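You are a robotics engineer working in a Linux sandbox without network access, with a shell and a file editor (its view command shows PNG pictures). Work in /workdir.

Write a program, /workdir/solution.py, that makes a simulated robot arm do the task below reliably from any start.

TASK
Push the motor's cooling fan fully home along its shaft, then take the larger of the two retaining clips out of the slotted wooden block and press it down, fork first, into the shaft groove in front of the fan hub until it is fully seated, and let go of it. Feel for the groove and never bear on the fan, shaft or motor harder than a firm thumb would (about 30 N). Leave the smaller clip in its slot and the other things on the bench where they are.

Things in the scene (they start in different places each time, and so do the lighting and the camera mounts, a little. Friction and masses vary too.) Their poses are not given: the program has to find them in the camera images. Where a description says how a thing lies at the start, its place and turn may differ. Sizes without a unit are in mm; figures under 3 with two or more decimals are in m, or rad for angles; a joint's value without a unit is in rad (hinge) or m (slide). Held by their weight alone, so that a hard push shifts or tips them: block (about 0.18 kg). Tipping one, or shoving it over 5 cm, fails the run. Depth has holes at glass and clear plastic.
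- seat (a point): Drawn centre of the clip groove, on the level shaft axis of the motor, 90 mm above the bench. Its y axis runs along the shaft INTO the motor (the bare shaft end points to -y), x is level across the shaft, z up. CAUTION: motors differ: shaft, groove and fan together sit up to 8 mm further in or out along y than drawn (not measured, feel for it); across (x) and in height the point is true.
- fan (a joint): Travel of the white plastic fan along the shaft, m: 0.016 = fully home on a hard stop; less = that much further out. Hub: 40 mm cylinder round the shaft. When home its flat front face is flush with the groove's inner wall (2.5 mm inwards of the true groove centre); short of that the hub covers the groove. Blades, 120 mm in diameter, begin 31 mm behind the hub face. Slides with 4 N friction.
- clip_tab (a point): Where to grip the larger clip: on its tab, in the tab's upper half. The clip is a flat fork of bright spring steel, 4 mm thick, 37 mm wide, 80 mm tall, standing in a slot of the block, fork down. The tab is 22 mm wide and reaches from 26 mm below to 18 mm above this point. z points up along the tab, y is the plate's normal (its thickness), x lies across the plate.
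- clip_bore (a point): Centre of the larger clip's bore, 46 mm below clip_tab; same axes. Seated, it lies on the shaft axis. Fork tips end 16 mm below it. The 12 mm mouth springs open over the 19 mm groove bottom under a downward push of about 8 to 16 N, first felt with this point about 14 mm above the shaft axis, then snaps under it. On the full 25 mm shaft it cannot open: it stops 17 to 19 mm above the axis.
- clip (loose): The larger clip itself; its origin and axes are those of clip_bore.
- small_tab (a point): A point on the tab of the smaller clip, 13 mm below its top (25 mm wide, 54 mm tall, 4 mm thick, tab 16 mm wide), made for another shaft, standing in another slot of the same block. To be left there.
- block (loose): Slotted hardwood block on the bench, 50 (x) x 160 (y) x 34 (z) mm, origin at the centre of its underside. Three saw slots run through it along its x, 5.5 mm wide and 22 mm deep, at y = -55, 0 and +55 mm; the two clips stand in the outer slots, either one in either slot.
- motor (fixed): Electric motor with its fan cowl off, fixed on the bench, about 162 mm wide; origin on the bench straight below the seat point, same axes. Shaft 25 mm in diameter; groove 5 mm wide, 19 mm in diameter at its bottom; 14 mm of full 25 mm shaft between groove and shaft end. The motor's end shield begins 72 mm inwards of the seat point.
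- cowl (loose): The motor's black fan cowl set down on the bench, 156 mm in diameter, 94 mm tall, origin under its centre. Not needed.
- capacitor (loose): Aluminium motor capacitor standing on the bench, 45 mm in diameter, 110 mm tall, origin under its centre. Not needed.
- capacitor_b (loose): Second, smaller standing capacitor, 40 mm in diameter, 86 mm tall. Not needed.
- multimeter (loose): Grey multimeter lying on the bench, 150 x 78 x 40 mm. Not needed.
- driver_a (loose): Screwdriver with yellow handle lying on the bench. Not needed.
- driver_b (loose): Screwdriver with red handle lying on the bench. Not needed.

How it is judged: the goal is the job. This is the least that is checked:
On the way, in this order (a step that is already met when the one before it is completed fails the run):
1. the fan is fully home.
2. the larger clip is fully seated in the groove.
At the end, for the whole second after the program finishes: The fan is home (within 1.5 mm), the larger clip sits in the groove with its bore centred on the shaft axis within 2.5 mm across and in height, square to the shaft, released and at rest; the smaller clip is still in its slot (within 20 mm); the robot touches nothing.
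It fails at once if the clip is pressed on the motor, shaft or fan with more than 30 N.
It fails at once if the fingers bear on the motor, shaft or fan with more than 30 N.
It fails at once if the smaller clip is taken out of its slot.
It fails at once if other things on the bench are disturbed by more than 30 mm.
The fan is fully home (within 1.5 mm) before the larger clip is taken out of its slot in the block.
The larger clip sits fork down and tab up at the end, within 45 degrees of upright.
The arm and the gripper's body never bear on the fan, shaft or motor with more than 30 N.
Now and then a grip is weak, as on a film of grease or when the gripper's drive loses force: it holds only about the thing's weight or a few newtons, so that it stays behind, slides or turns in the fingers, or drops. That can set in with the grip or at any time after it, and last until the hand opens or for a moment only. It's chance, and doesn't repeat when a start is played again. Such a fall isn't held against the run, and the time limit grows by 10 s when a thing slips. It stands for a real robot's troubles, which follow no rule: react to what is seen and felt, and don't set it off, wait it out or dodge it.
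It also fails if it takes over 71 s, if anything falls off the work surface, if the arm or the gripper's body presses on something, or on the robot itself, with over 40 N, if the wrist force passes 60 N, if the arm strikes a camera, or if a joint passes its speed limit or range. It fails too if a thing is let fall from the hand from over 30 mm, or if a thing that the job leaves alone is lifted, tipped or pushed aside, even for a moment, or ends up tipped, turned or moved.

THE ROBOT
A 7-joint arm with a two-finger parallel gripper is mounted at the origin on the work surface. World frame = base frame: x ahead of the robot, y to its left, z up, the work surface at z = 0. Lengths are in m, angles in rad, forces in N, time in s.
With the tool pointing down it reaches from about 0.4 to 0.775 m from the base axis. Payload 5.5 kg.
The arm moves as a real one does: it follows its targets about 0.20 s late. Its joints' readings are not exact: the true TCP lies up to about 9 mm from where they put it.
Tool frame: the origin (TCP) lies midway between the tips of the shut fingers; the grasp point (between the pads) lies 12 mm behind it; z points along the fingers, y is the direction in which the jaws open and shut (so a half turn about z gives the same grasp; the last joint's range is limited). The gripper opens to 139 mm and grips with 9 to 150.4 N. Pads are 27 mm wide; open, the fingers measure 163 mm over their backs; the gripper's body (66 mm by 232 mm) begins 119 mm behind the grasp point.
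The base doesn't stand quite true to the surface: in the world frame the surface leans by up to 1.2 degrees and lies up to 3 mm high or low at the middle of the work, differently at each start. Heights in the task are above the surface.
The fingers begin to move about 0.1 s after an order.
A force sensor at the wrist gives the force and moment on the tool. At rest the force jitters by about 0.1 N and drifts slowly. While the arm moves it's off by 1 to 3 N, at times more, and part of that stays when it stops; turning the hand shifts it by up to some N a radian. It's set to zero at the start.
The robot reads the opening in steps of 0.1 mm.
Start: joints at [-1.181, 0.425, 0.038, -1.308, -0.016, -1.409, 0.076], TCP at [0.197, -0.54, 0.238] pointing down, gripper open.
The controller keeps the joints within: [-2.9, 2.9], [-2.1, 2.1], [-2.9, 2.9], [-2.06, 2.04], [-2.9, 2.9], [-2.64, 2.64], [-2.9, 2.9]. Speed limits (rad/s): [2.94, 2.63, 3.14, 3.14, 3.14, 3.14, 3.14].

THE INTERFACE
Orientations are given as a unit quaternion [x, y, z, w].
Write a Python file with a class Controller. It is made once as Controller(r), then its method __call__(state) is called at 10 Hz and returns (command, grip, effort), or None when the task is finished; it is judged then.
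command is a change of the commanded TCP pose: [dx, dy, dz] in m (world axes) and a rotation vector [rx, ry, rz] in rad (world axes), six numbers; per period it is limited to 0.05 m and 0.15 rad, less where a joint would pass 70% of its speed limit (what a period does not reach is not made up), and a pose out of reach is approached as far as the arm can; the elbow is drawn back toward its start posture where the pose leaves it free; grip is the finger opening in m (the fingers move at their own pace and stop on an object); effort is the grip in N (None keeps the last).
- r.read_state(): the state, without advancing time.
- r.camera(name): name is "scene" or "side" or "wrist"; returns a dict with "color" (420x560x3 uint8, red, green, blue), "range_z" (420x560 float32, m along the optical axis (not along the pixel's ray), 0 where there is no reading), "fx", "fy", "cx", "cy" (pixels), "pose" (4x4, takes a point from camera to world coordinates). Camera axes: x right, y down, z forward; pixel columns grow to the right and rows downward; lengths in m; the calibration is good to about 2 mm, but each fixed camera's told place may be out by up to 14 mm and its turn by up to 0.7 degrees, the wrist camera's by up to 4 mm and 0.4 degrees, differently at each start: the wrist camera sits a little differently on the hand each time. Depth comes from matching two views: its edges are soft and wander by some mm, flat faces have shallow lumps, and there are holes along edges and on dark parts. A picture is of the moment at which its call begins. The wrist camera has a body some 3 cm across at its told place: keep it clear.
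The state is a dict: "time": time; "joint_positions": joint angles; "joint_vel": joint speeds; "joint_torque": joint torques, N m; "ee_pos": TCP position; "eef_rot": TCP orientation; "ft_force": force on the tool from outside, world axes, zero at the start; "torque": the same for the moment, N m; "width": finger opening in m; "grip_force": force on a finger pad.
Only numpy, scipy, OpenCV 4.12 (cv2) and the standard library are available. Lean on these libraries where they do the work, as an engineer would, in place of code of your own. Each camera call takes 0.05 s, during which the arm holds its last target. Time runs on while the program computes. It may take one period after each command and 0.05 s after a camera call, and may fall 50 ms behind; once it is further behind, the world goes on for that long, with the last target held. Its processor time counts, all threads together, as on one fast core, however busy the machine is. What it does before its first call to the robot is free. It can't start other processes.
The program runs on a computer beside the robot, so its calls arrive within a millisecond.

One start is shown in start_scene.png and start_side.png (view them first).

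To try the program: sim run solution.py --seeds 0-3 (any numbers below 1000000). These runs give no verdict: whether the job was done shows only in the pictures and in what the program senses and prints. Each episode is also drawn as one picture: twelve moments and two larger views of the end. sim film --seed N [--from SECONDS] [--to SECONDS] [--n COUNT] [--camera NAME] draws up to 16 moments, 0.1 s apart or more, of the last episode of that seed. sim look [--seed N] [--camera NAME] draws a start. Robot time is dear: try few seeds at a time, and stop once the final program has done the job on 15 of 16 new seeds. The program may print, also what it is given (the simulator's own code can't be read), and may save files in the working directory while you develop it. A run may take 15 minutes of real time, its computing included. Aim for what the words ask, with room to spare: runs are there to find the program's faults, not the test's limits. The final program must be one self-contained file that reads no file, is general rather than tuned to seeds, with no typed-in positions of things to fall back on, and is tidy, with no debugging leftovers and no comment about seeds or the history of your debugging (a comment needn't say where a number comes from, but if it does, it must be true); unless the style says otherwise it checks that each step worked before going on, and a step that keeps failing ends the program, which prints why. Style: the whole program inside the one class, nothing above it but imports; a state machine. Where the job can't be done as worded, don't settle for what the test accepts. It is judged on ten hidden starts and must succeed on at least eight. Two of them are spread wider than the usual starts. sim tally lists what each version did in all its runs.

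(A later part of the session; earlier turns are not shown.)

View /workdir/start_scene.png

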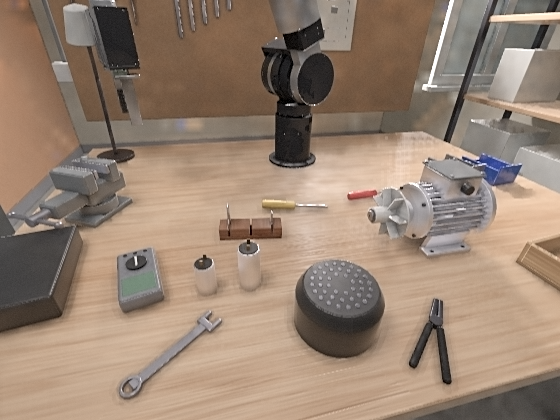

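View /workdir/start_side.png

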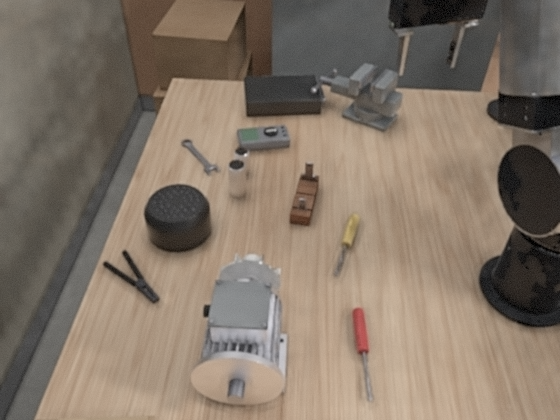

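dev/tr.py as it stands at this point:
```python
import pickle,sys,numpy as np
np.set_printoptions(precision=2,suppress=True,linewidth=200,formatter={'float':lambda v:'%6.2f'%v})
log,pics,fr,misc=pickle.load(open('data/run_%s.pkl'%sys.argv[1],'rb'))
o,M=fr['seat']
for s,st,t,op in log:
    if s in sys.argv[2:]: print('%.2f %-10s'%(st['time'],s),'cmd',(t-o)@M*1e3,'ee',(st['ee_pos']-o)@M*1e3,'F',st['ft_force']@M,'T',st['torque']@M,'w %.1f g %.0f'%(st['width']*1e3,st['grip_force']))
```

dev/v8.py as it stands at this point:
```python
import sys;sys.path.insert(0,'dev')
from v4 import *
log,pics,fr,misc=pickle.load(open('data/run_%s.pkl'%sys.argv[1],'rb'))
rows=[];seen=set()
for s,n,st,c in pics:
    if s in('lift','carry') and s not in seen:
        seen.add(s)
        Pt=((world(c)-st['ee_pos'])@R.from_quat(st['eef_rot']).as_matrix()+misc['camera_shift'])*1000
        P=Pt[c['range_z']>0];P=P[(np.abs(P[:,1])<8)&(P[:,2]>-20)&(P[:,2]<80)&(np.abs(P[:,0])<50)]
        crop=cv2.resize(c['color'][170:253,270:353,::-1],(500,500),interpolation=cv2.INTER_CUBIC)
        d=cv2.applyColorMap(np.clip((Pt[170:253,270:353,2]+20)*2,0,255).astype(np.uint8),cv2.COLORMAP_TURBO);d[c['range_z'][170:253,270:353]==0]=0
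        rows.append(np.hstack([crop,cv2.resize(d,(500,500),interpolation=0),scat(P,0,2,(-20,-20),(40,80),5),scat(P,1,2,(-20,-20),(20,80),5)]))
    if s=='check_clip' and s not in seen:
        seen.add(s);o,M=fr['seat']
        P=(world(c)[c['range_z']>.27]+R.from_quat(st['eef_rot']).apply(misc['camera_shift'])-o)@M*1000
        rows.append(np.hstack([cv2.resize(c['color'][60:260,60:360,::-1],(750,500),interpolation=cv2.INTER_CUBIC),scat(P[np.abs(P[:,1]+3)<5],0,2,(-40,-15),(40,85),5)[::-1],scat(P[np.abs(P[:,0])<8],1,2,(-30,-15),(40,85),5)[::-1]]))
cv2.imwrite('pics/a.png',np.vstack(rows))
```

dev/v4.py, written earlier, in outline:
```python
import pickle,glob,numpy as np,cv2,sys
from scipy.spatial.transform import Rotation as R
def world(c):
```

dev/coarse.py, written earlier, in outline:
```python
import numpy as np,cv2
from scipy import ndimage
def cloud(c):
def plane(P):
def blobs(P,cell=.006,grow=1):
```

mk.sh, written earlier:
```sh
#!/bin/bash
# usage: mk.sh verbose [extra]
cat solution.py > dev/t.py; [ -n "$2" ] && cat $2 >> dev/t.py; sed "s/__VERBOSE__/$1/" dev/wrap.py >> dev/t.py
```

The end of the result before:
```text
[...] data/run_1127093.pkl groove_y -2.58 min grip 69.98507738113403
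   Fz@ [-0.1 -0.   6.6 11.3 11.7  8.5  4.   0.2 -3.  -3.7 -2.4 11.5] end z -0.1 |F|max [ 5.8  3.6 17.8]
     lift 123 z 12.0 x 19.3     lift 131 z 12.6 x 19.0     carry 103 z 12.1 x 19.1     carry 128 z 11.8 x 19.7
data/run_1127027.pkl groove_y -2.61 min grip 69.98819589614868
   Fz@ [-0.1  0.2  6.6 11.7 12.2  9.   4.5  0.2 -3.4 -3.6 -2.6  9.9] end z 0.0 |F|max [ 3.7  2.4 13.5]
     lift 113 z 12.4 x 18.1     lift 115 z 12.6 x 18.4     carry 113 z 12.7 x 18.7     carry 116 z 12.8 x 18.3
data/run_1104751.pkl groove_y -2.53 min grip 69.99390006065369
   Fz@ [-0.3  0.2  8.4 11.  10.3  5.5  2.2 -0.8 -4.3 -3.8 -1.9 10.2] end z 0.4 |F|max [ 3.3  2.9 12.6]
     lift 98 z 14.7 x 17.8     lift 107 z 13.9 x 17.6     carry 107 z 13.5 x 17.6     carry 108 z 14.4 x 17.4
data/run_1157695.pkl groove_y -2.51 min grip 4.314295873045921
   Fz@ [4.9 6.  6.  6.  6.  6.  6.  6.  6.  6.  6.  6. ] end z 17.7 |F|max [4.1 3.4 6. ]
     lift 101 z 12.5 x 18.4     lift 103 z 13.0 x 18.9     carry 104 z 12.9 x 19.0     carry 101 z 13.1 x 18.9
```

```bash
cd /workdir; python3 dev/tr.py 1131900 lift carry find_face press release | awk 'NR%3==0 || $NF<65' | cut -c1-150 | tail -90; echo; python3 dev/tr.py 1157695 carry find_face press done| cut -c1-150 | tail -62;  python3 dev/v8.py 1131900
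```

View /workdir/pics/a.png

```text
27.90 find_face  cmd [  0.00  -1.30  57.00] ee [  0.17  -2.57  57.61] F [ -0.29   0.99  -0.49] T [ -0.03   0.01  -0.01] w 3.9 g 14
28.00 find_face  cmd [  0.00  -1.00  57.00] ee [  0.15  -2.27  57.61] F [ -0.16   1.03  -0.64] T [ -0.10   0.00  -0.00] w 3.9 g 14
28.10 find_face  cmd [  0.00  -0.70  57.00] ee [  0.14  -2.17  57.62] F [ -0.22  -0.05  -0.65] T [ -0.40  -0.03   0.00] w 3.9 g 14
28.20 press      cmd [ -0.00  -2.46  57.00] ee [  0.12  -2.06  57.64] F [ -0.19  -1.03  -0.76] T [ -0.70  -0.03   0.03] w 3.9 g 14
28.30 press      cmd [ -0.00  -2.46  57.00] ee [  0.11  -1.90  57.65] F [ -0.26  -1.69  -0.68] T [ -0.94  -0.02   0.02] w 3.9 g 14
28.40 press      cmd [ -0.00  -2.46  57.00] ee [  0.11  -2.08  57.65] F [ -0.14  -0.96  -0.70] T [ -0.74  -0.01   0.01] w 3.9 g 14
28.50 press      cmd [ -0.00  -2.46  57.00] ee [  0.14  -2.28  57.62] F [ -0.20   0.59  -0.25] T [ -0.21   0.02   0.00] w 3.9 g 14
28.60 press      cmd [  0.01  -2.46  56.70] ee [  0.14  -2.39  57.58] F [ -0.19   1.07  -0.56] T [ -0.03  -0.01  -0.01] w 3.9 g 14
28.70 press      cmd [  0.02  -2.46  56.40] ee [  0.14  -2.55  57.58] F [ -0.07   0.88  -0.37] T [ -0.03   0.00   0.01] w 3.9 g 14
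28.80 press      cmd [  0.03  -2.46  56.10] ee [  0.05  -2.66  57.50] F [ -0.00   0.99  -0.36] T [ -0.04  -0.00  -0.00] w 3.9 g 14
28.90 press      cmd [  0.04  -2.46  55.80] ee [ -0.17  -2.73  57.29] F [ -0.30   1.10  -0.49] T [ -0.03   0.01  -0.02] w 3.9 g 14
29.00 press      cmd [  0.05  -2.46  55.50] ee [ -0.39  -2.78  57.02] F [ -0.09   1.04  -0.47] T [ -0.04   0.01  -0.01] w 3.9 g 14
29.10 press      cmd [  0.06  -2.46  55.20] ee [ -0.31  -2.81  56.77] F [  0.01   0.97  -0.54] T [ -0.03  -0.00  -0.01] w 3.9 g 14
29.20 press      cmd [  0.07  -2.46  54.90] ee [  0.05  -2.81  56.53] F [ -0.29   0.88  -0.23] T [ -0.03  -0.00  -0.00] w 3.9 g 14
29.30 press      cmd [  0.07  -2.46  54.60] ee [  0.30  -2.81  56.29] F [ -0.27   0.81  -0.61] T [ -0.03  -0.00  -0.01] w 3.9 g 14
29.40 press      cmd [  0.07  -2.46  54.30] ee [  0.50  -2.80  56.05] F [ -0.28   1.13  -0.41] T [ -0.04   0.01  -0.00] w 3.9 g 14
29.50 press      cmd [  0.09  -2.46  54.00] ee [  0.66  -2.80  55.81] F [ -0.06   1.19  -0.22] T [ -0.03  -0.02  -0.01] w 3.9 g 14
29.60 press      cmd [  0.09  -2.46  53.70] ee [  0.52  -2.81  55.41] F [ -0.41   0.89  -0.41] T [ -0.02   0.01  -0.02] w 3.9 g 14
29.70 press      cmd [  0.09  -2.46  53.40] ee [  0.37  -2.83  55.01] F [ -0.34   1.20  -0.51] T [ -0.03   0.01  -0.01] w 3.9 g 14
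29.80 press      cmd [  0.09  -2.46  53.10] ee [  0.30  -2.83  54.66] F [ -0.42   0.99  -0.56] T [ -0.04   0.00  -0.01] w 3.9 g 14
29.90 press      cmd [  0.08  -2.46  52.80] ee [  0.27  -2.84  54.34] F [ -0.52   0.93  -0.58] T [ -0.03  -0.01   0.00] w 3.9 g 14
30.00 press      cmd [  0.07  -2.46  52.50] ee [  0.24  -2.84  54.02] F [ -0.48   0.90  -0.39] T [ -0.03   0.01  -0.01] w 3.9 g 14
30.10 press      cmd [  0.08  -2.46  52.20] ee [  0.23  -2.84  53.72] F [ -0.35   0.97  -0.66] T [ -0.05  -0.00  -0.01] w 3.9 g 14
30.20 press      cmd [  0.08  -2.46  51.90] ee [  0.21  -2.84  53.41] F [ -0.35   1.11  -0.56] T [ -0.02   0.00  -0.00] w 3.9 g 14
30.30 press      cmd [  0.08  -2.46  51.60] ee [  0.21  -2.84  53.11] F [ -0.22   1.31  -0.51] T [ -0.03   0.00  -0.01] w 3.9 g 14
30.40 press      cmd [  0.09  -2.46  51.30] ee [  0.21  -2.85  52.80] F [ -0.21   1.04  -0.59] T [ -0.04   0.00   0.00] w 3.9 g 14
30.50 press      cmd [  0.09  -2.46  51.00] ee [  0.20  -2.85  52.50] F [ -0.31   1.03  -0.50] T [ -0.03   0.01  -0.02] w 3.9 g 14
30.60 press      cmd [  0.10  -2.46  50.70] ee [  0.21  -2.84  52.20] F [ -0.22   1.24  -0.60] T [ -0.03  -0.00  -0.01] w 3.9 g 14
30.70 press      cmd [  0.09  -2.46  50.40] ee [  0.21  -2.84  51.90] F [ -0.62   1.04  -0.51] T [ -0.05  -0.00  -0.01] w 3.9 g 14
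30.80 press      cmd [  0.09  -2.46  50.10] ee [  0.22  -2.84  51.60] F [ -0.32   1.03  -0.42] T [ -0.03  -0.00  -0.01] w 3.9 g 14
30.90 press      cmd [  0.09  -2.46  49.80] ee [  0.22  -2.84  51.30] F [ -0.28   0.87  -0.44] T [ -0.03   0.00  -0.01] w 3.9 g 14
31.00 press      cmd [  0.10  -2.46  49.50] ee [  0.21  -2.84  51.00] F [ -0.22   1.07  -0.38] T [ -0.04  -0.00  -0.01] w 3.9 g 14
31.10 press      cmd [  0.10  -2.46  49.20] ee [  0.22  -2.85  50.70] F [ -0.27   1.05  -0.53] T [ -0.03   0.00  -0.01] w 3.9 g 14
31.20 press      cmd [  0.11  -2.46  48.90] ee [  0.19  -2.85  50.40] F [ -0.32   0.98  -0.50] T [ -0.04   0.04   0.01] w 3.9 g 14
31.30 press      cmd [  0.11  -2.46  48.60] ee [  0.20  -2.85  50.10] F [ -0.27   0.90  -0.26] T [ -0.02   0.06  -0.01] w 3.9 g 14
31.40 press      cmd [  0.11  -2.46  48.30] ee [  0.21  -2.85  49.80] F [ -0.36   1.20  -0.49] T [ -0.03   0.04  -0.01] w 3.9 g 14
31.50 press      cmd [  0.11  -2.46  48.00] ee [  0.22  -2.84  49.50] F [ -0.48   1.06  -0.41] T [ -0.04   0.06   0.00] w 3.9 g 14
31.60 press      cmd [  0.11  -2.46  47.70] ee [  0.30  -2.86  49.25] F [ -0.20   1.05   0.94] T [ -0.03   0.02  -0.01] w 3.9 g 14
31.70 press      cmd [  0.12  -2.46  47.40] ee [  0.38  -2.87  49.00] F [ -0.26   1.23   1.44] T [ -0.03  -0.01   0.00] w 3.9 g 14
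31.80 press      cmd [  0.13  -2.46  47.10] ee [  0.34  -2.86  48.68] F [ -0.11   1.01   1.25] T [ -0.04  -0.00  -0.01] w 3.9 g 14
31.90 press      cmd [  0.13  -2.46  46.80] ee [  0.30  -2.86  48.35] F [ -0.27   1.18   1.32] T [ -0.04  -0.01  -0.01] w 3.9 g 14
32.00 press      cmd [  0.13  -2.46  46.50] ee [  0.28  -2.86  48.02] F [ -0.41   1.10   1.26] T [ -0.06  -0.02   0.01] w 3.9 g 14
32.10 press      cmd [  0.13  -2.46  46.20] ee [  0.27  -2.86  47.71] F [ -0.46   1.05   1.05] T [ -0.06  -0.01  -0.00] w 3.9 g 14
32.20 press      cmd [  0.12  -2.46  45.90] ee [  0.26  -2.86  47.40] F [ -0.44   1.19   1.15] T [ -0.06  -0.01  -0.01] w 3.9 g 14
32.30 press      cmd [  0.13  -2.46  45.60] ee [  0.25  -2.86  47.10] F [ -0.26   1.20   1.29] T [ -0.07   0.00  -0.01] w 3.9 g 14
32.40 press      cmd [  0.13  -2.46  45.30] ee [  0.25  -2.86  46.81] F [ -0.31   0.99   1.13] T [ -0.08  -0.02  -0.01] w 3.9 g 14
32.50 press      cmd [  0.12  -2.46  45.00] ee [  0.25  -2.86  46.50] F [ -0.56   0.89   1.20] T [ -0.08  -0.01   0.00] w 3.9 g 14
32.60 press      cmd [  0.12  -2.46  44.70] ee [  0.26  -2.86  46.20] F [ -0.40   0.89   1.35] T [ -0.07  -0.01  -0.01] w 3.9 g 14
32.70 press      cmd [  0.11  -2.46  44.40] ee [  0.25  -2.86  45.90] F [ -0.56   0.94   1.32] T [ -0.08   0.00  -0.01] w 3.9 g 14
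32.80 press      cmd [  0.11  -2.46  44.10] ee [  0.25  -2.86  45.60] F [ -0.44   0.87   1.46] T [ -0.09  -0.01  -0.00] w 3.9 g 14
32.90 press      cmd [  0.11  -2.46  43.80] ee [  0.25  -2.86  45.30] F [ -0.50   0.95   1.11] T [ -0.09  -0.01  -0.01] w 3.9 g 14
33.00 press      cmd [  0.11  -2.46  43.50] ee [  0.24  -2.85  45.00] F [ -0.24   0.96   1.38] T [ -0.10  -0.01  -0.02] w 3.9 g 14
33.10 press      cmd [  0.10  -2.46  43.20] ee [  0.24  -2.85  44.70] F [ -0.64   0.91   1.23] T [ -0.11   0.00   0.00] w 3.9 g 14
33.20 press      cmd [  0.10  -2.46  42.90] ee [  0.24  -2.85  44.40] F [ -0.27   0.88   1.22] T [ -0.11  -0.00  -0.01] w 3.9 g 14
33.30 press      cmd [  0.11  -2.46  42.60] ee [  0.23  -2.86  44.10] F [ -0.26   0.85   1.26] T [ -0.12  -0.01  -0.00] w 3.9 g 14
33.40 press      cmd [  0.11  -2.46  42.30] ee [  0.23  -2.85  43.80] F [ -0.46   0.80   1.36] T [ -0.13  -0.01  -0.01] w 3.9 g 14
33.50 press      cmd [  0.10  -2.46  42.00] ee [  0.23  -2.86  43.50] F [ -0.48   0.82   1.49] T [ -0.11  -0.01  -0.00] w 3.9 g 14
33.60 press      cmd [  0.10  -2.46  41.70] ee [  0.23  -2.85  43.20] F [ -0.46   0.98   1.34] T [ -0.12  -0.00  -0.03] w 3.9 g 14
33.70 press      cmd [  0.09  -2.46  41.40] ee [  0.22  -2.85  42.90] F [ -0.49   0.86   1.42] T [ -0.12   0.00  -0.00] w 3.9 g 14
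33.80 press      cmd [  0.10  -2.46  41.10] ee [  0.22  -2.85  42.60] F [ -0.28   0.83   1.40] T [ -0.12  -0.00   0.00] w 3.9 g 14
33.90 press      cmd [  0.09  -2.46  40.80] ee [  0.22  -2.85  42.30] F [ -0.42   0.67   1.34] T [ -0.13  -0.01  -0.00] w 3.9 g 14
34.00 press      cmd [  0.10  -2.46  40.50] ee [  0.22  -2.85  42.00] F [ -0.34   0.63   1.20] T [ -0.14  -0.01  -0.02] w 3.9 g 14
34.10 press      cmd [  0.11  -2.46  40.20] ee [  0.22  -2.85  41.70] F [ -0.13   0.98   1.39] T [ -0.13  -0.01  -0.00] w 3.9 g 14
34.20 press      cmd [  0.11  -2.46  39.90] ee [  0.22  -2.84  41.40] F [ -0.16   0.76   1.21] T [ -0.14   0.00  -0.01] w 3.9 g 14
34.30 press      cmd [  0.12  -2.46  39.60] ee [  0.22  -2.85  41.10] F [ -0.12   0.81   1.31] T [ -0.14  -0.01  -0.00] w 3.9 g 14
34.40 press      cmd [  0.13  -2.46  39.30] ee [  0.23  -2.84  40.80] F [ -0.30   0.93   1.33] T [ -0.13  -0.00  -0.00] w 3.9 g 14
34.50 press      cmd [  0.14  -2.46  39.00] ee [  0.24  -2.85  40.50] F [ -0.19   0.85   1.22] T [ -0.13  -0.00  -0.00] w 3.9 g 14
34.60 press      cmd [  0.14  -2.46  38.70] ee [  0.25  -2.85  40.19] F [ -0.34   0.85   1.18] T [ -0.13  -0.00  -0.00] w 3.9 g 14
34.70 press      cmd [  0.14  -2.46  38.40] ee [  0.25  -2.85  39.90] F [ -0.32   0.80   0.93] T [ -0.13   0.00  -0.00] w 3.9 g 14
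34.80 press      cmd [  0.15  -2.46  38.10] ee [  0.26  -2.85  39.60] F [ -0.14   0.73   1.29] T [ -0.12  -0.00  -0.01] w 3.9 g 14
34.90 press      cmd [  0.14  -2.46  37.80] ee [  0.26  -2.85  39.30] F [ -0.49   0.65   1.16] T [ -0.13   0.00  -0.00] w 3.9 g 14
35.00 press      cmd [  0.13  -2.46  37.50] ee [  0.27  -2.84  39.00] F [ -0.65   0.70   1.48] T [ -0.14  -0.00  -0.01] w 3.9 g 14
35.10 press      cmd [  0.13  -2.46  37.20] ee [  0.27  -2.85  38.70] F [ -0.34   0.71   1.19] T [ -0.15  -0.00  -0.01] w 3.9 g 14
35.20 press      cmd [  0.13  -2.46  36.90] ee [  0.27  -2.85  38.40] F [ -0.42   0.80   1.23] T [ -0.14  -0.01  -0.01] w 3.9 g 14
35.30 press      cmd [  0.13  -2.46  36.60] ee [  0.26  -2.85  38.10] F [ -0.43   0.82   1.13] T [ -0.14  -0.00  -0.02] w 3.9 g 14
35.40 press      cmd [  0.13  -2.46  36.30] ee [  0.26  -2.85  37.80] F [ -0.37   0.91   1.40] T [ -0.13  -0.00  -0.00] w 3.9 g 14
35.50 press      cmd [  0.13  -2.46  36.00] ee [  0.26  -2.84  37.50] F [ -0.26   0.91   1.14] T [ -0.14  -0.01   0.00] w 3.9 g 14
35.60 press      cmd [  0.14  -2.46  35.70] ee [  0.25  -2.84  37.20] F [ -0.21   0.62   1.36] T [ -0.14   0.01  -0.01] w 3.9 g 14
35.90 press      cmd [  0.10  -2.46  34.80] ee [  0.36  -2.86  36.48] F [ -0.94   1.31   6.67] T [  0.01   0.26  -0.00] w 3.7 g 70
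36.20 press      cmd [  0.45  -2.96  35.82] ee [  0.45  -2.96  35.82] F [ -1.55   1.34  10.20] T [ -0.01   0.44  -0.01] w 3.7 g 70
36.50 press      cmd [  0.45  -2.96  35.82] ee [  0.48  -3.00  35.64] F [ -1.86   1.38   8.16] T [  0.04   0.51  -0.00] w 3.7 g 70
36.80 release    cmd [  0.45  -2.96  35.82] ee [  0.35  -2.91  35.75] F [ -0.33   1.23  -0.03] T [ -0.02   0.01  -0.00] w 13.8 g 0
36.90 release    cmd [  0.45  -2.96  35.82] ee [  0.39  -2.89  35.95] F [ -0.40   1.13  -0.08] T [ -0.04  -0.00  -0.00] w 15.7 g 0
37.00 release    cmd [  0.45  -2.96  38.31] ee [  0.49  -2.87  36.11] F [ -0.25   1.36  -0.03] T [ -0.02  -0.01  -0.02] w 16.0 g 0
37.10 release    cmd [  0.45  -2.96  44.74] ee [  0.49  -2.97  36.24] F [ -0.08   1.01   0.06] T [ -0.05   0.00  -0.01] w 16.0 g 0
37.20 release    cmd [  0.45  -2.96  53.53] ee [  0.16  -2.99  36.78] F [ -0.32   0.87  -0.71] T [ -0.04  -0.01  -0.01] w 16.0 g 0
37.30 release    cmd [  0.45  -2.96  63.11] ee [ -0.28  -2.93  39.51] F [ -0.13   0.78  -0.86] T [ -0.04  -0.01  -0.00] w 16.0 g 0
37.40 release    cmd [  0.45  -2.96  71.90] ee [ -0.08  -3.06  46.06] F [ -0.73   1.76  -0.66] T [ -0.03  -0.00  -0.01] w 16.0 g 0
37.50 release    cmd [  0.45  -2.96  78.33] ee [  0.47  -3.51  55.14] F [  0.01   1.17  -0.34] T [ -0.03  -0.00  -0.00] w 16.0 g 0
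37.60 release    cmd [  0.45  -2.96  80.82] ee [  0.84  -3.79  64.56] F [  0.38   0.86   0.46] T [ -0.03   0.00  -0.01] w 16.0 g 0

24.70 carry      cmd [  0.00  -6.00  79.00] ee [ -0.39  -7.18  79.74] F [  5.19  -0.28  -0.83] T [  0.01  -0.04  -0.04] w 3.7 g 70
24.80 carry      cmd [  0.00  -6.00  79.00] ee [ -0.39  -6.88  79.69] F [  5.00  -0.22  -0.26] T [  0.01  -0.03  -0.06] w 3.7 g 70
24.90 carry      cmd [  0.00  -6.00  79.00] ee [ -0.71  -6.65  79.52] F [  5.04  -0.36  -0.40] T [  0.02  -0.01  -0.04] w 3.7 g 70
25.00 carry      cmd [  0.00  -6.00  79.00] ee [ -0.55  -6.52  79.49] F [  5.36  -0.12  -0.26] T [  0.02  -0.01  -0.05] w 3.7 g 70
25.10 carry      cmd [  0.00  -6.00  79.00] ee [ -0.30  -6.46  79.50] F [  5.40  -0.20  -0.48] T [  0.02  -0.01  -0.05] w 3.7 g 70
25.20 find_face  cmd [  0.00  -5.96  77.37] ee [ -0.14  -6.43  79.51] F [  5.04  -0.25  -0.29] T [  0.02  -0.02  -0.04] w 3.7 g 70
25.40 find_face  cmd [  0.00  -5.87  73.30] ee [  0.01  -6.38  79.53] F [  5.26  -0.20  -0.33] T [  0.00  -0.02  -0.06] w 3.7 g 70
25.50 find_face  cmd [ -0.00  -5.75  68.00] ee [  0.33  -6.39  79.20] F [  5.28   0.16  -0.53] T [  0.00   0.02  -0.05] w 3.8 g 39
25.60 find_face  cmd [ -0.00  -5.63  62.70] ee [  1.16  -6.45  77.51] F [  5.54  -0.12  -0.02] T [  0.01  -0.04  -0.04] w 3.9 g 5
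25.70 find_face  cmd [ -0.00  -5.54  58.63] ee [  0.73  -6.32  73.36] F [  5.49  -0.25   0.42] T [  0.01  -0.01  -0.05] w 3.9 g 4
25.80 find_face  cmd [ -0.00  -5.50  57.00] ee [  0.27  -6.14  68.16] F [  5.40  -0.53   0.08] T [ -0.00  -0.01  -0.05] w 3.7 g 70
25.90 find_face  cmd [ -0.00  -5.50  57.00] ee [ -0.03  -5.99  63.24] F [  5.17  -0.09  -0.39] T [  0.01  -0.01  -0.05] w 3.7 g 70
26.00 find_face  cmd [ -0.00  -5.50  57.00] ee [ -0.21  -5.90  59.77] F [  5.26  -0.11  -0.56] T [  0.02  -0.01  -0.05] w 3.7 g 70
26.10 find_face  cmd [ -0.00  -5.50  57.00] ee [ -0.45  -5.92  58.23] F [  3.44  -0.03   1.23] T [  0.03   0.53  -0.05] w 3.7 g 70
26.20 find_face  cmd [ -0.00  -5.50  57.00] ee [ -0.35  -5.98  57.95] F [  2.86  -0.13   2.49] T [  0.05   0.75  -0.05] w 3.7 g 70
26.30 find_face  cmd [ -0.00  -5.50  57.00] ee [ -0.37  -5.99  57.85] F [  2.86  -0.26   2.89] T [  0.03   0.75  -0.06] w 3.7 g 70
26.40 find_face  cmd [ -0.00  -5.50  57.00] ee [ -0.49  -6.00  57.63] F [  3.33  -0.23   4.49] T [ -0.00   0.59  -0.05] w 3.7 g 70
26.50 find_face  cmd [ -0.00  -5.20  57.00] ee [ -0.52  -5.98  57.47] F [  3.46  -0.18   4.49] T [ -0.02   0.60  -0.06] w 3.7 g 70
26.60 find_face  cmd [ -0.00  -4.90  57.00] ee [ -0.38  -5.98  57.47] F [  2.87  -0.36   4.22] T [ -0.06   0.79  -0.04] w 3.7 g 70
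26.70 find_face  cmd [ -0.00  -4.60  57.00] ee [ -0.29  -5.93  57.47] F [  2.21  -0.72   4.27] T [ -0.17   0.94  -0.06] w 3.7 g 70
26.80 find_face  cmd [ -0.00  -4.30  57.00] ee [ -0.24  -5.83  57.48] F [  2.01  -1.33   3.56] T [ -0.43   1.01  -0.05] w 3.7 g 70
26.90 find_face  cmd [ -0.00  -4.00  57.00] ee [ -0.19  -5.45  57.47] F [  1.68  -0.13   3.58] T [ -0.08   1.10  -0.06] w 3.7 g 70
27.00 find_face  cmd [ -0.00  -3.70  57.00] ee [ -0.10  -4.86  57.47] F [  1.49  -0.28   3.10] T [ -0.13   1.18  -0.04] w 3.7 g 70
27.10 find_face  cmd [ -0.00  -3.40  57.00] ee [ -0.08  -4.69  57.49] F [  1.22  -0.93   3.46] T [ -0.09   1.22  -0.06] w 3.7 g 70
27.20 find_face  cmd [ -0.00  -3.10  57.00] ee [ -0.01  -4.34  57.52] F [  1.35  -0.89   2.55] T [ -0.22   1.24  -0.05] w 3.7 g 70
27.30 find_face  cmd [ -0.00  -2.80  57.00] ee [  0.03  -3.97  57.52] F [  1.80  -0.26   1.83] T [ -0.08   1.19  -0.04] w 3.7 g 70
27.40 find_face  cmd [ -0.00  -2.50  57.00] ee [  0.15  -3.71  57.56] F [  5.17  -0.01   0.78] T [  0.15   0.10  -0.05] w 3.7 g 70
27.50 find_face  cmd [ -0.00  -2.20  57.00] ee [  0.44  -3.19  57.66] F [  5.29  -0.16  -0.40] T [  0.00  -0.03  -0.05] w 3.7 g 70
27.60 find_face  cmd [ -0.00  -1.90  57.00] ee [  0.37  -3.01  57.65] F [  5.12  -0.34  -0.49] T [  0.01  -0.02  -0.05] w 3.7 g 70
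27.70 find_face  cmd [ -0.00  -1.60  57.00] ee [  0.30  -2.80  57.64] F [  5.05  -0.23  -0.48] T [  0.02  -0.02  -0.05] w 3.7 g 70
27.80 find_face  cmd [ -0.00  -1.30  57.00] ee [  0.27  -2.55  57.63] F [  5.22  -0.09  -0.30] T [  0.01  -0.03  -0.03] w 3.7 g 70
27.90 find_face  cmd [ -0.00  -1.00  57.00] ee [  0.26  -2.30  57.62] F [  5.15  -0.68  -0.41] T [ -0.14  -0.02  -0.04] w 3.7 g 70
28.00 find_face  cmd [ -0.00  -0.70  57.00] ee [  0.25  -2.21  57.64] F [  5.21  -1.54  -0.66] T [ -0.40  -0.09  -0.04] w 3.7 g 70
28.10 press      cmd [ -0.00  -2.51  57.00] ee [  0.23  -2.11  57.66] F [  5.25  -2.71  -0.78] T [ -0.71  -0.11  -0.02] w 3.7 g 70
28.20 press      cmd [ -0.00  -2.51  57.00] ee [  0.22  -2.00  57.66] F [  5.31  -3.65  -1.21] T [ -1.07  -0.13  -0.03] w 3.7 g 70
28.30 press      cmd [ -0.00  -2.51  57.00] ee [  0.26  -2.11  57.65] F [  4.92  -2.71  -0.66] T [ -0.74   0.01  -0.02] w 3.7 g 70
28.40 press      cmd [ -0.00  -2.51  57.00] ee [  0.35  -2.27  57.60] F [  4.91  -1.34  -0.20] T [ -0.36   0.05  -0.04] w 3.7 g 70
28.50 press      cmd [  0.07  -2.51  56.70] ee [  0.26  -2.41  57.55] F [  5.02  -0.29  -0.50] T [  0.01  -0.02  -0.05] w 3.7 g 70
28.60 press      cmd [  0.14  -2.51  56.40] ee [  0.16  -2.60  57.56] F [  5.03  -0.40  -0.39] T [  0.01  -0.01  -0.04] w 3.7 g 70
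28.70 press      cmd [  0.22  -2.51  56.10] ee [  0.09  -2.74  57.50] F [  5.05  -0.34  -0.50] T [  0.02  -0.01  -0.05] w 3.7 g 70
28.80 press      cmd [  0.29  -2.51  55.80] ee [ -0.08  -2.79  57.27] F [  4.91  -0.34  -0.25] T [  0.01  -0.02  -0.04] w 3.7 g 70
28.90 press      cmd [  0.36  -2.51  55.50] ee [ -0.30  -2.82  56.96] F [  5.18  -0.41  -0.55] T [  0.01  -0.03  -0.06] w 3.7 g 70
29.00 press      cmd [  0.43  -2.51  55.20] ee [ -0.49  -2.83  56.66] F [  4.86  -0.12  -0.38] T [  0.02   0.01  -0.05] w 3.7 g 70
29.10 press      cmd [  0.50  -2.51  54.90] ee [ -0.15  -2.86  56.38] F [  5.07  -0.14  -0.57] T [  0.02  -0.02  -0.04] w 3.7 g 70
29.20 press      cmd [  0.57  -2.51  54.60] ee [  0.12  -2.88  56.10] F [  4.77   0.05  -0.53] T [  0.00  -0.03  -0.03] w 3.7 g 70
29.30 press      cmd [  0.65  -2.51  54.30] ee [  0.32  -2.89  55.82] F [  5.18  -0.15  -0.57] T [  0.03  -0.02  -0.04] w 3.7 g 70
29.40 press      cmd [  0.71  -2.51  54.00] ee [  0.49  -2.91  55.54] F [  4.87  -0.45  -0.47] T [  0.01   0.00  -0.06] w 3.7 g 70
29.50 press      cmd [  0.75  -2.51  53.70] ee [  0.53  -2.93  55.27] F [  4.19  -0.43   0.22] T [  0.01   0.21  -0.05] w 3.7 g 70
29.60 press      cmd [  0.77  -2.51  53.40] ee [  0.58  -2.96  55.01] F [  3.66  -0.33   1.01] T [  0.02   0.45  -0.04] w 3.7 g 70
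29.70 press      cmd [  0.76  -2.51  53.10] ee [  0.64  -2.99  54.75] F [  3.02  -0.29   2.24] T [  0.02   0.70  -0.04] w 3.7 g 70
29.80 press      cmd [  0.72  -2.51  52.80] ee [  0.73  -3.01  54.52] F [  2.27  -0.47   3.00] T [  0.02   0.98  -0.05] w 3.7 g 70
29.90 press      cmd [  0.64  -2.51  52.50] ee [  0.83  -3.03  54.30] F [  1.23  -0.44   4.45] T [  0.02   1.28  -0.05] w 3.7 g 70
30.00 press      cmd [  0.53  -2.51  52.20] ee [  0.69  -3.04  53.92] F [  0.50  -0.52   4.81] T [ -0.00   1.46  -0.05] w 3.7 g 70
30.10 press      cmd [  0.41  -2.51  51.90] ee [  0.50  -3.03  53.52] F [  0.11  -0.17   5.72] T [ -0.00   1.66  -0.05] w 3.7 g 70
30.20 press      cmd [  0.28  -2.51  51.60] ee [  0.32  -3.03  53.19] F [ -0.15  -0.45   5.74] T [ -0.00   1.76  -0.05] w 3.7 g 70
30.30 press      cmd [  0.11  -2.51  51.30] ee [  0.13  -3.04  52.88] F [ -0.92  -0.34   6.06] T [ -0.02   1.86  -0.05] w 3.7 g 70
30.40 press      cmd [ -0.03  -2.51  51.00] ee [ -0.03  -3.05  52.57] F [ -0.35  -0.12   6.75] T [  0.00   1.86  -0.05] w 3.7 g 70
30.50 press      cmd [ -0.17  -2.51  50.70] ee [ -0.05  -3.07  52.36] F [ -0.30  -0.34   7.60] T [  0.02   1.82  -0.05] w 3.7 g 70
30.60 press      cmd [ -0.31  -2.51  50.40] ee [ -0.07  -3.10  52.15] F [ -0.29  -0.21   9.61] T [  0.03   1.81  -0.05] w 3.7 g 70
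30.70 press      cmd [ -0.44  -2.51  50.10] ee [ -0.11  -3.13  51.92] F [  0.04   0.01   8.40] T [  0.00   1.73  -0.06] w 3.7 g 70
30.80 press      cmd [ -0.56  -2.51  49.80] ee [ -0.13  -3.15  51.70] F [  0.11  -0.27   9.91] T [  0.00   1.69  -0.06] w 3.7 g 70
30.90 done       cmd [ -0.56  -2.51  49.80] ee [ -0.17  -3.17  51.45] F [  0.19  -0.35  10.27] T [ -0.02   1.63  -0.07] w 3.7 g 70
```

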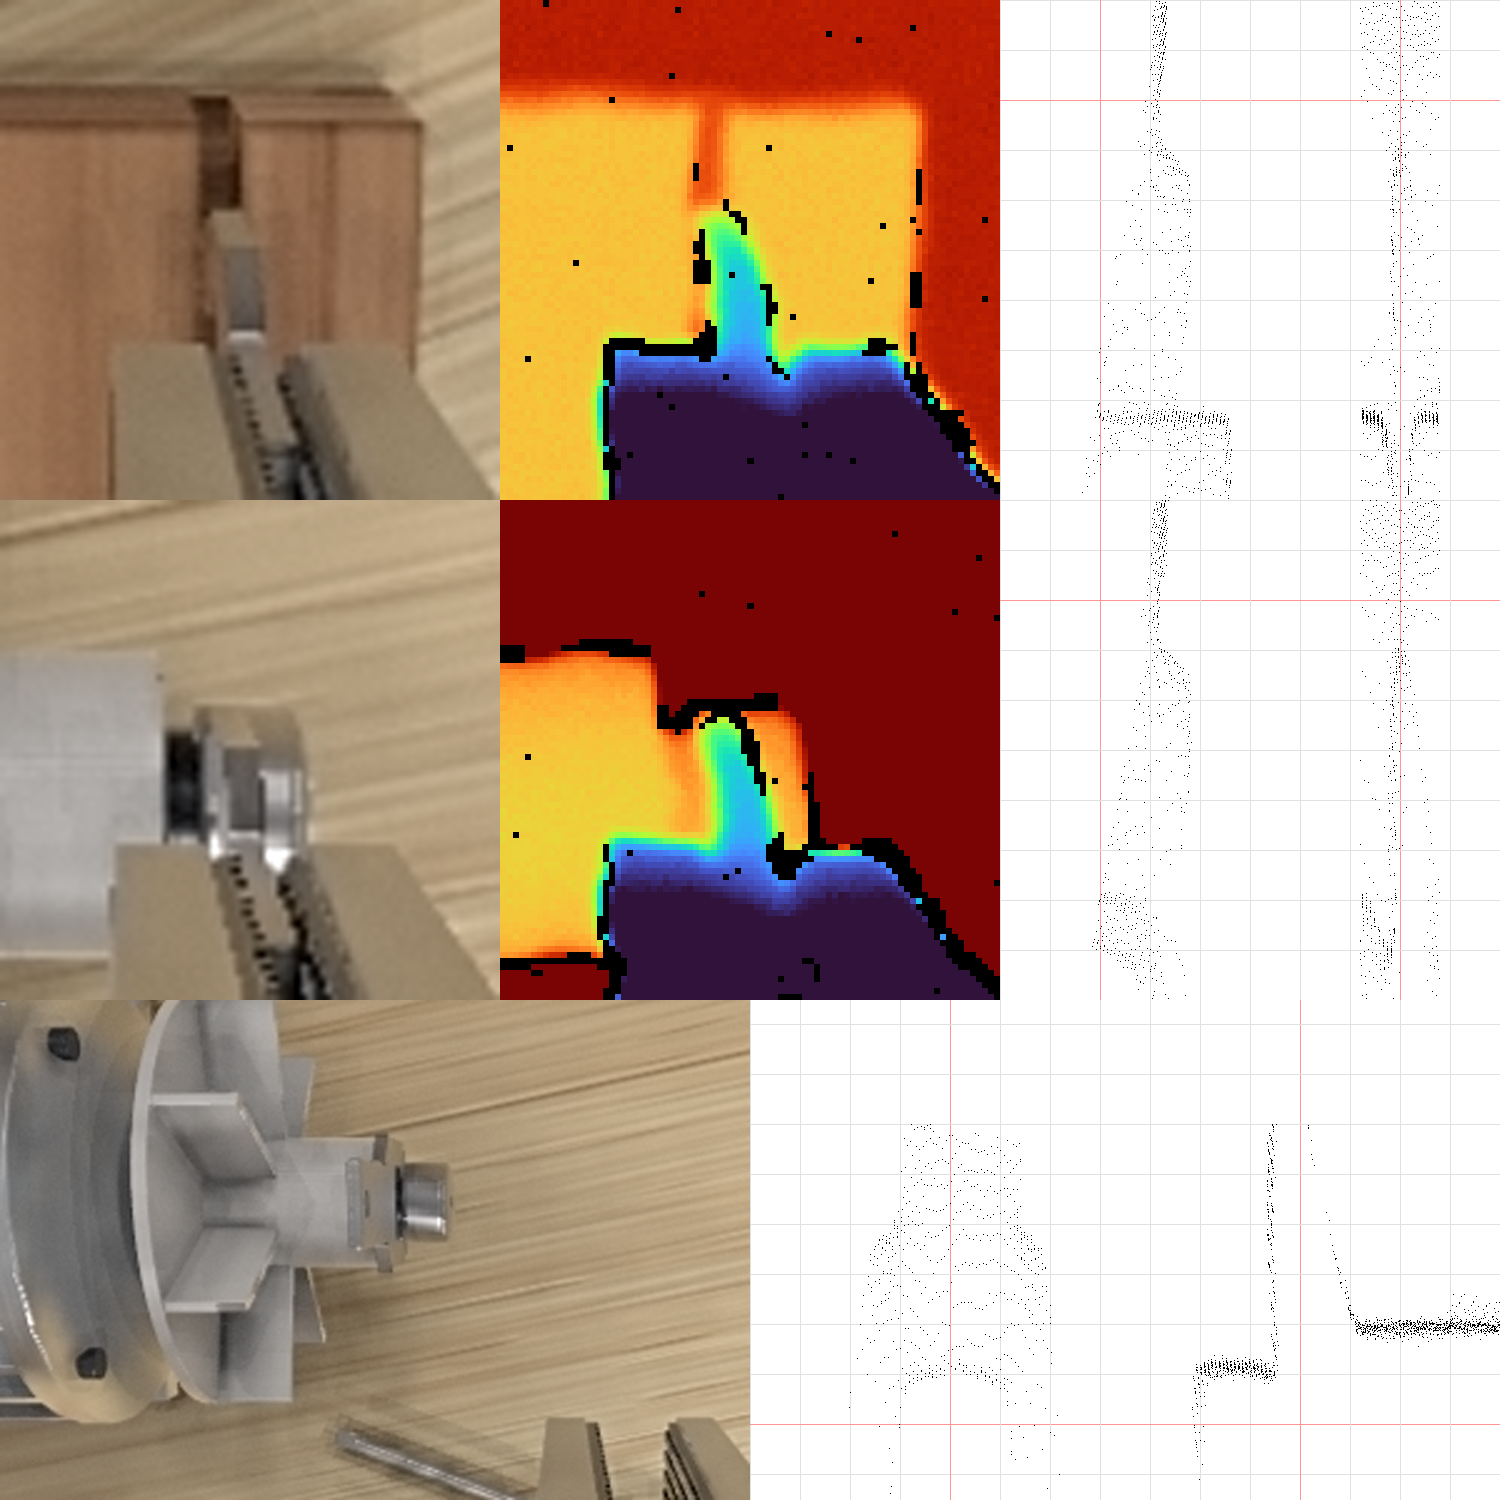

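```bash
cd /workdir; cat > dev/fk.py <<'E'
import pickle,glob,numpy as np
from scipy.spatial.transform import Rotation as R
from scipy.optimize import least_squares
S=[]
for f in glob.glob('data/run_*')[:5]:
    S+=[l[1] for l in pickle.load(open(f,'rb'))[0][::6]]
Q=np.array([s['joint_positions'] for s in S]);P=np.array([s['ee_pos'] for s in S])
def fk(q,L):
    r=R.identity(len(q));p=np.zeros((len(q),3))+[0,0,L[0]]
    for i,(ax,sg) in enumerate(zip('zyzyzyz',(1,1,1,-1,1,-1,1))):
        r=r*R.from_euler(ax,sg*q[:,i:i+1])
        if i in(2,4,6): p=p+r.apply([0,0,L[i//2]])
    return p,r
o=least_squares(lambda L:(fk(Q,L)[0]-P).ravel(),[.36,.4,.4,.35]);print(o.x,np.abs(o.fun).max())
print((fk(Q,o.x)[1].inv()*R.from_quat([s['eef_rot'] for s in S])).as_rotvec()[::100].round(3))
print(Q.min(0).round(2),Q.max(0).round(2))
E
python3 dev/fk.py
cat > dev/drop0.py <<'E'


_B0 = Controller
class Controller(_B0):
    def survey(s):
        yield from _B0.survey(s)
        yield from s.move(s.block_guesses[0].world(-.06,0,.24), s.block_guesses[0].hand_down())
        return 'view_block'
    def carry(s):
        p=(s.clip.origin+s.seat.origin)/2; p[2]=.175
        yield from s.travel(p, s.turn)
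        s.opening=.02
        yield from s.hold(5)
        yield from s.move(p+[0,0,.06]-s.turn.apply([.06,0,0]))
        yield from s.settle(); s.wrist_cloud(2)
        yield from s.move(s.target-[0,0,.1])
        yield from s.settle(); s.wrist_cloud(2)
        return 'done'
E
dev/mk.sh 0 dev/drop0.py; sim run dev/t.py --seeds 7
cat > dev/v9.py <<'E'
import sys;sys.path.insert(0,'dev')
from v4 import *
from coarse import plane
log,pics,fr,misc=pickle.load(open('data/run_%s.pkl'%sys.argv[1],'rb'))
rows=[]
for i in sys.argv[2:]:
    s,n,st,c=pics[int(i)];P=world(c);k=plane(P[c['range_z']>.27]);H=P[...,2]-P[...,:2]@k[:2]-k[2]
    h=cv2.applyColorMap(np.clip((H+.003)/.015*255,0,255).astype(np.uint8),cv2.COLORMAP_TURBO);h[c['range_z']==0]=0
    rows.append(cv2.resize(np.hstack([c['color'][:290,:,::-1],h[:290]]),None,fx=1.6,fy=1.6,interpolation=cv2.INTER_CUBIC))
cv2.imwrite('pics/a.png',np.vstack(rows))
E
python3 dev/v9.py 1104751 -3 -1
```

View /workdir/pics/a.png

```text
[-0.87663504  0.38448692  0.40279609 -0.83878885] 0.05113479169624935
[[-0.    -0.     3.142]
 [ 0.     0.    -3.142]
 [ 0.    -0.     3.142]
 [ 0.     0.     3.142]]
[-1.18 -0.1  -0.27 -1.91 -0.08 -1.45 -1.18] [ 0.22  0.64  0.41 -1.31  0.12 -0.99  0.71]
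seed 7: ran (14.75 s)
  peaks (forces smoothed over 0.04 s; joint_speed as a share of its limit): {'wrist_N': 2.29, 'joint_speed': 0.24}
  printed:
    key 1104751 shift [0.33 0.33 0.  ] survey@0.0 view_block@2.4 grasp@4.1 lift@7.0 carry@8.6 done@13.3
seed 7 drawn, picture: /workdir/pics/film_27_7.png
1 run
```

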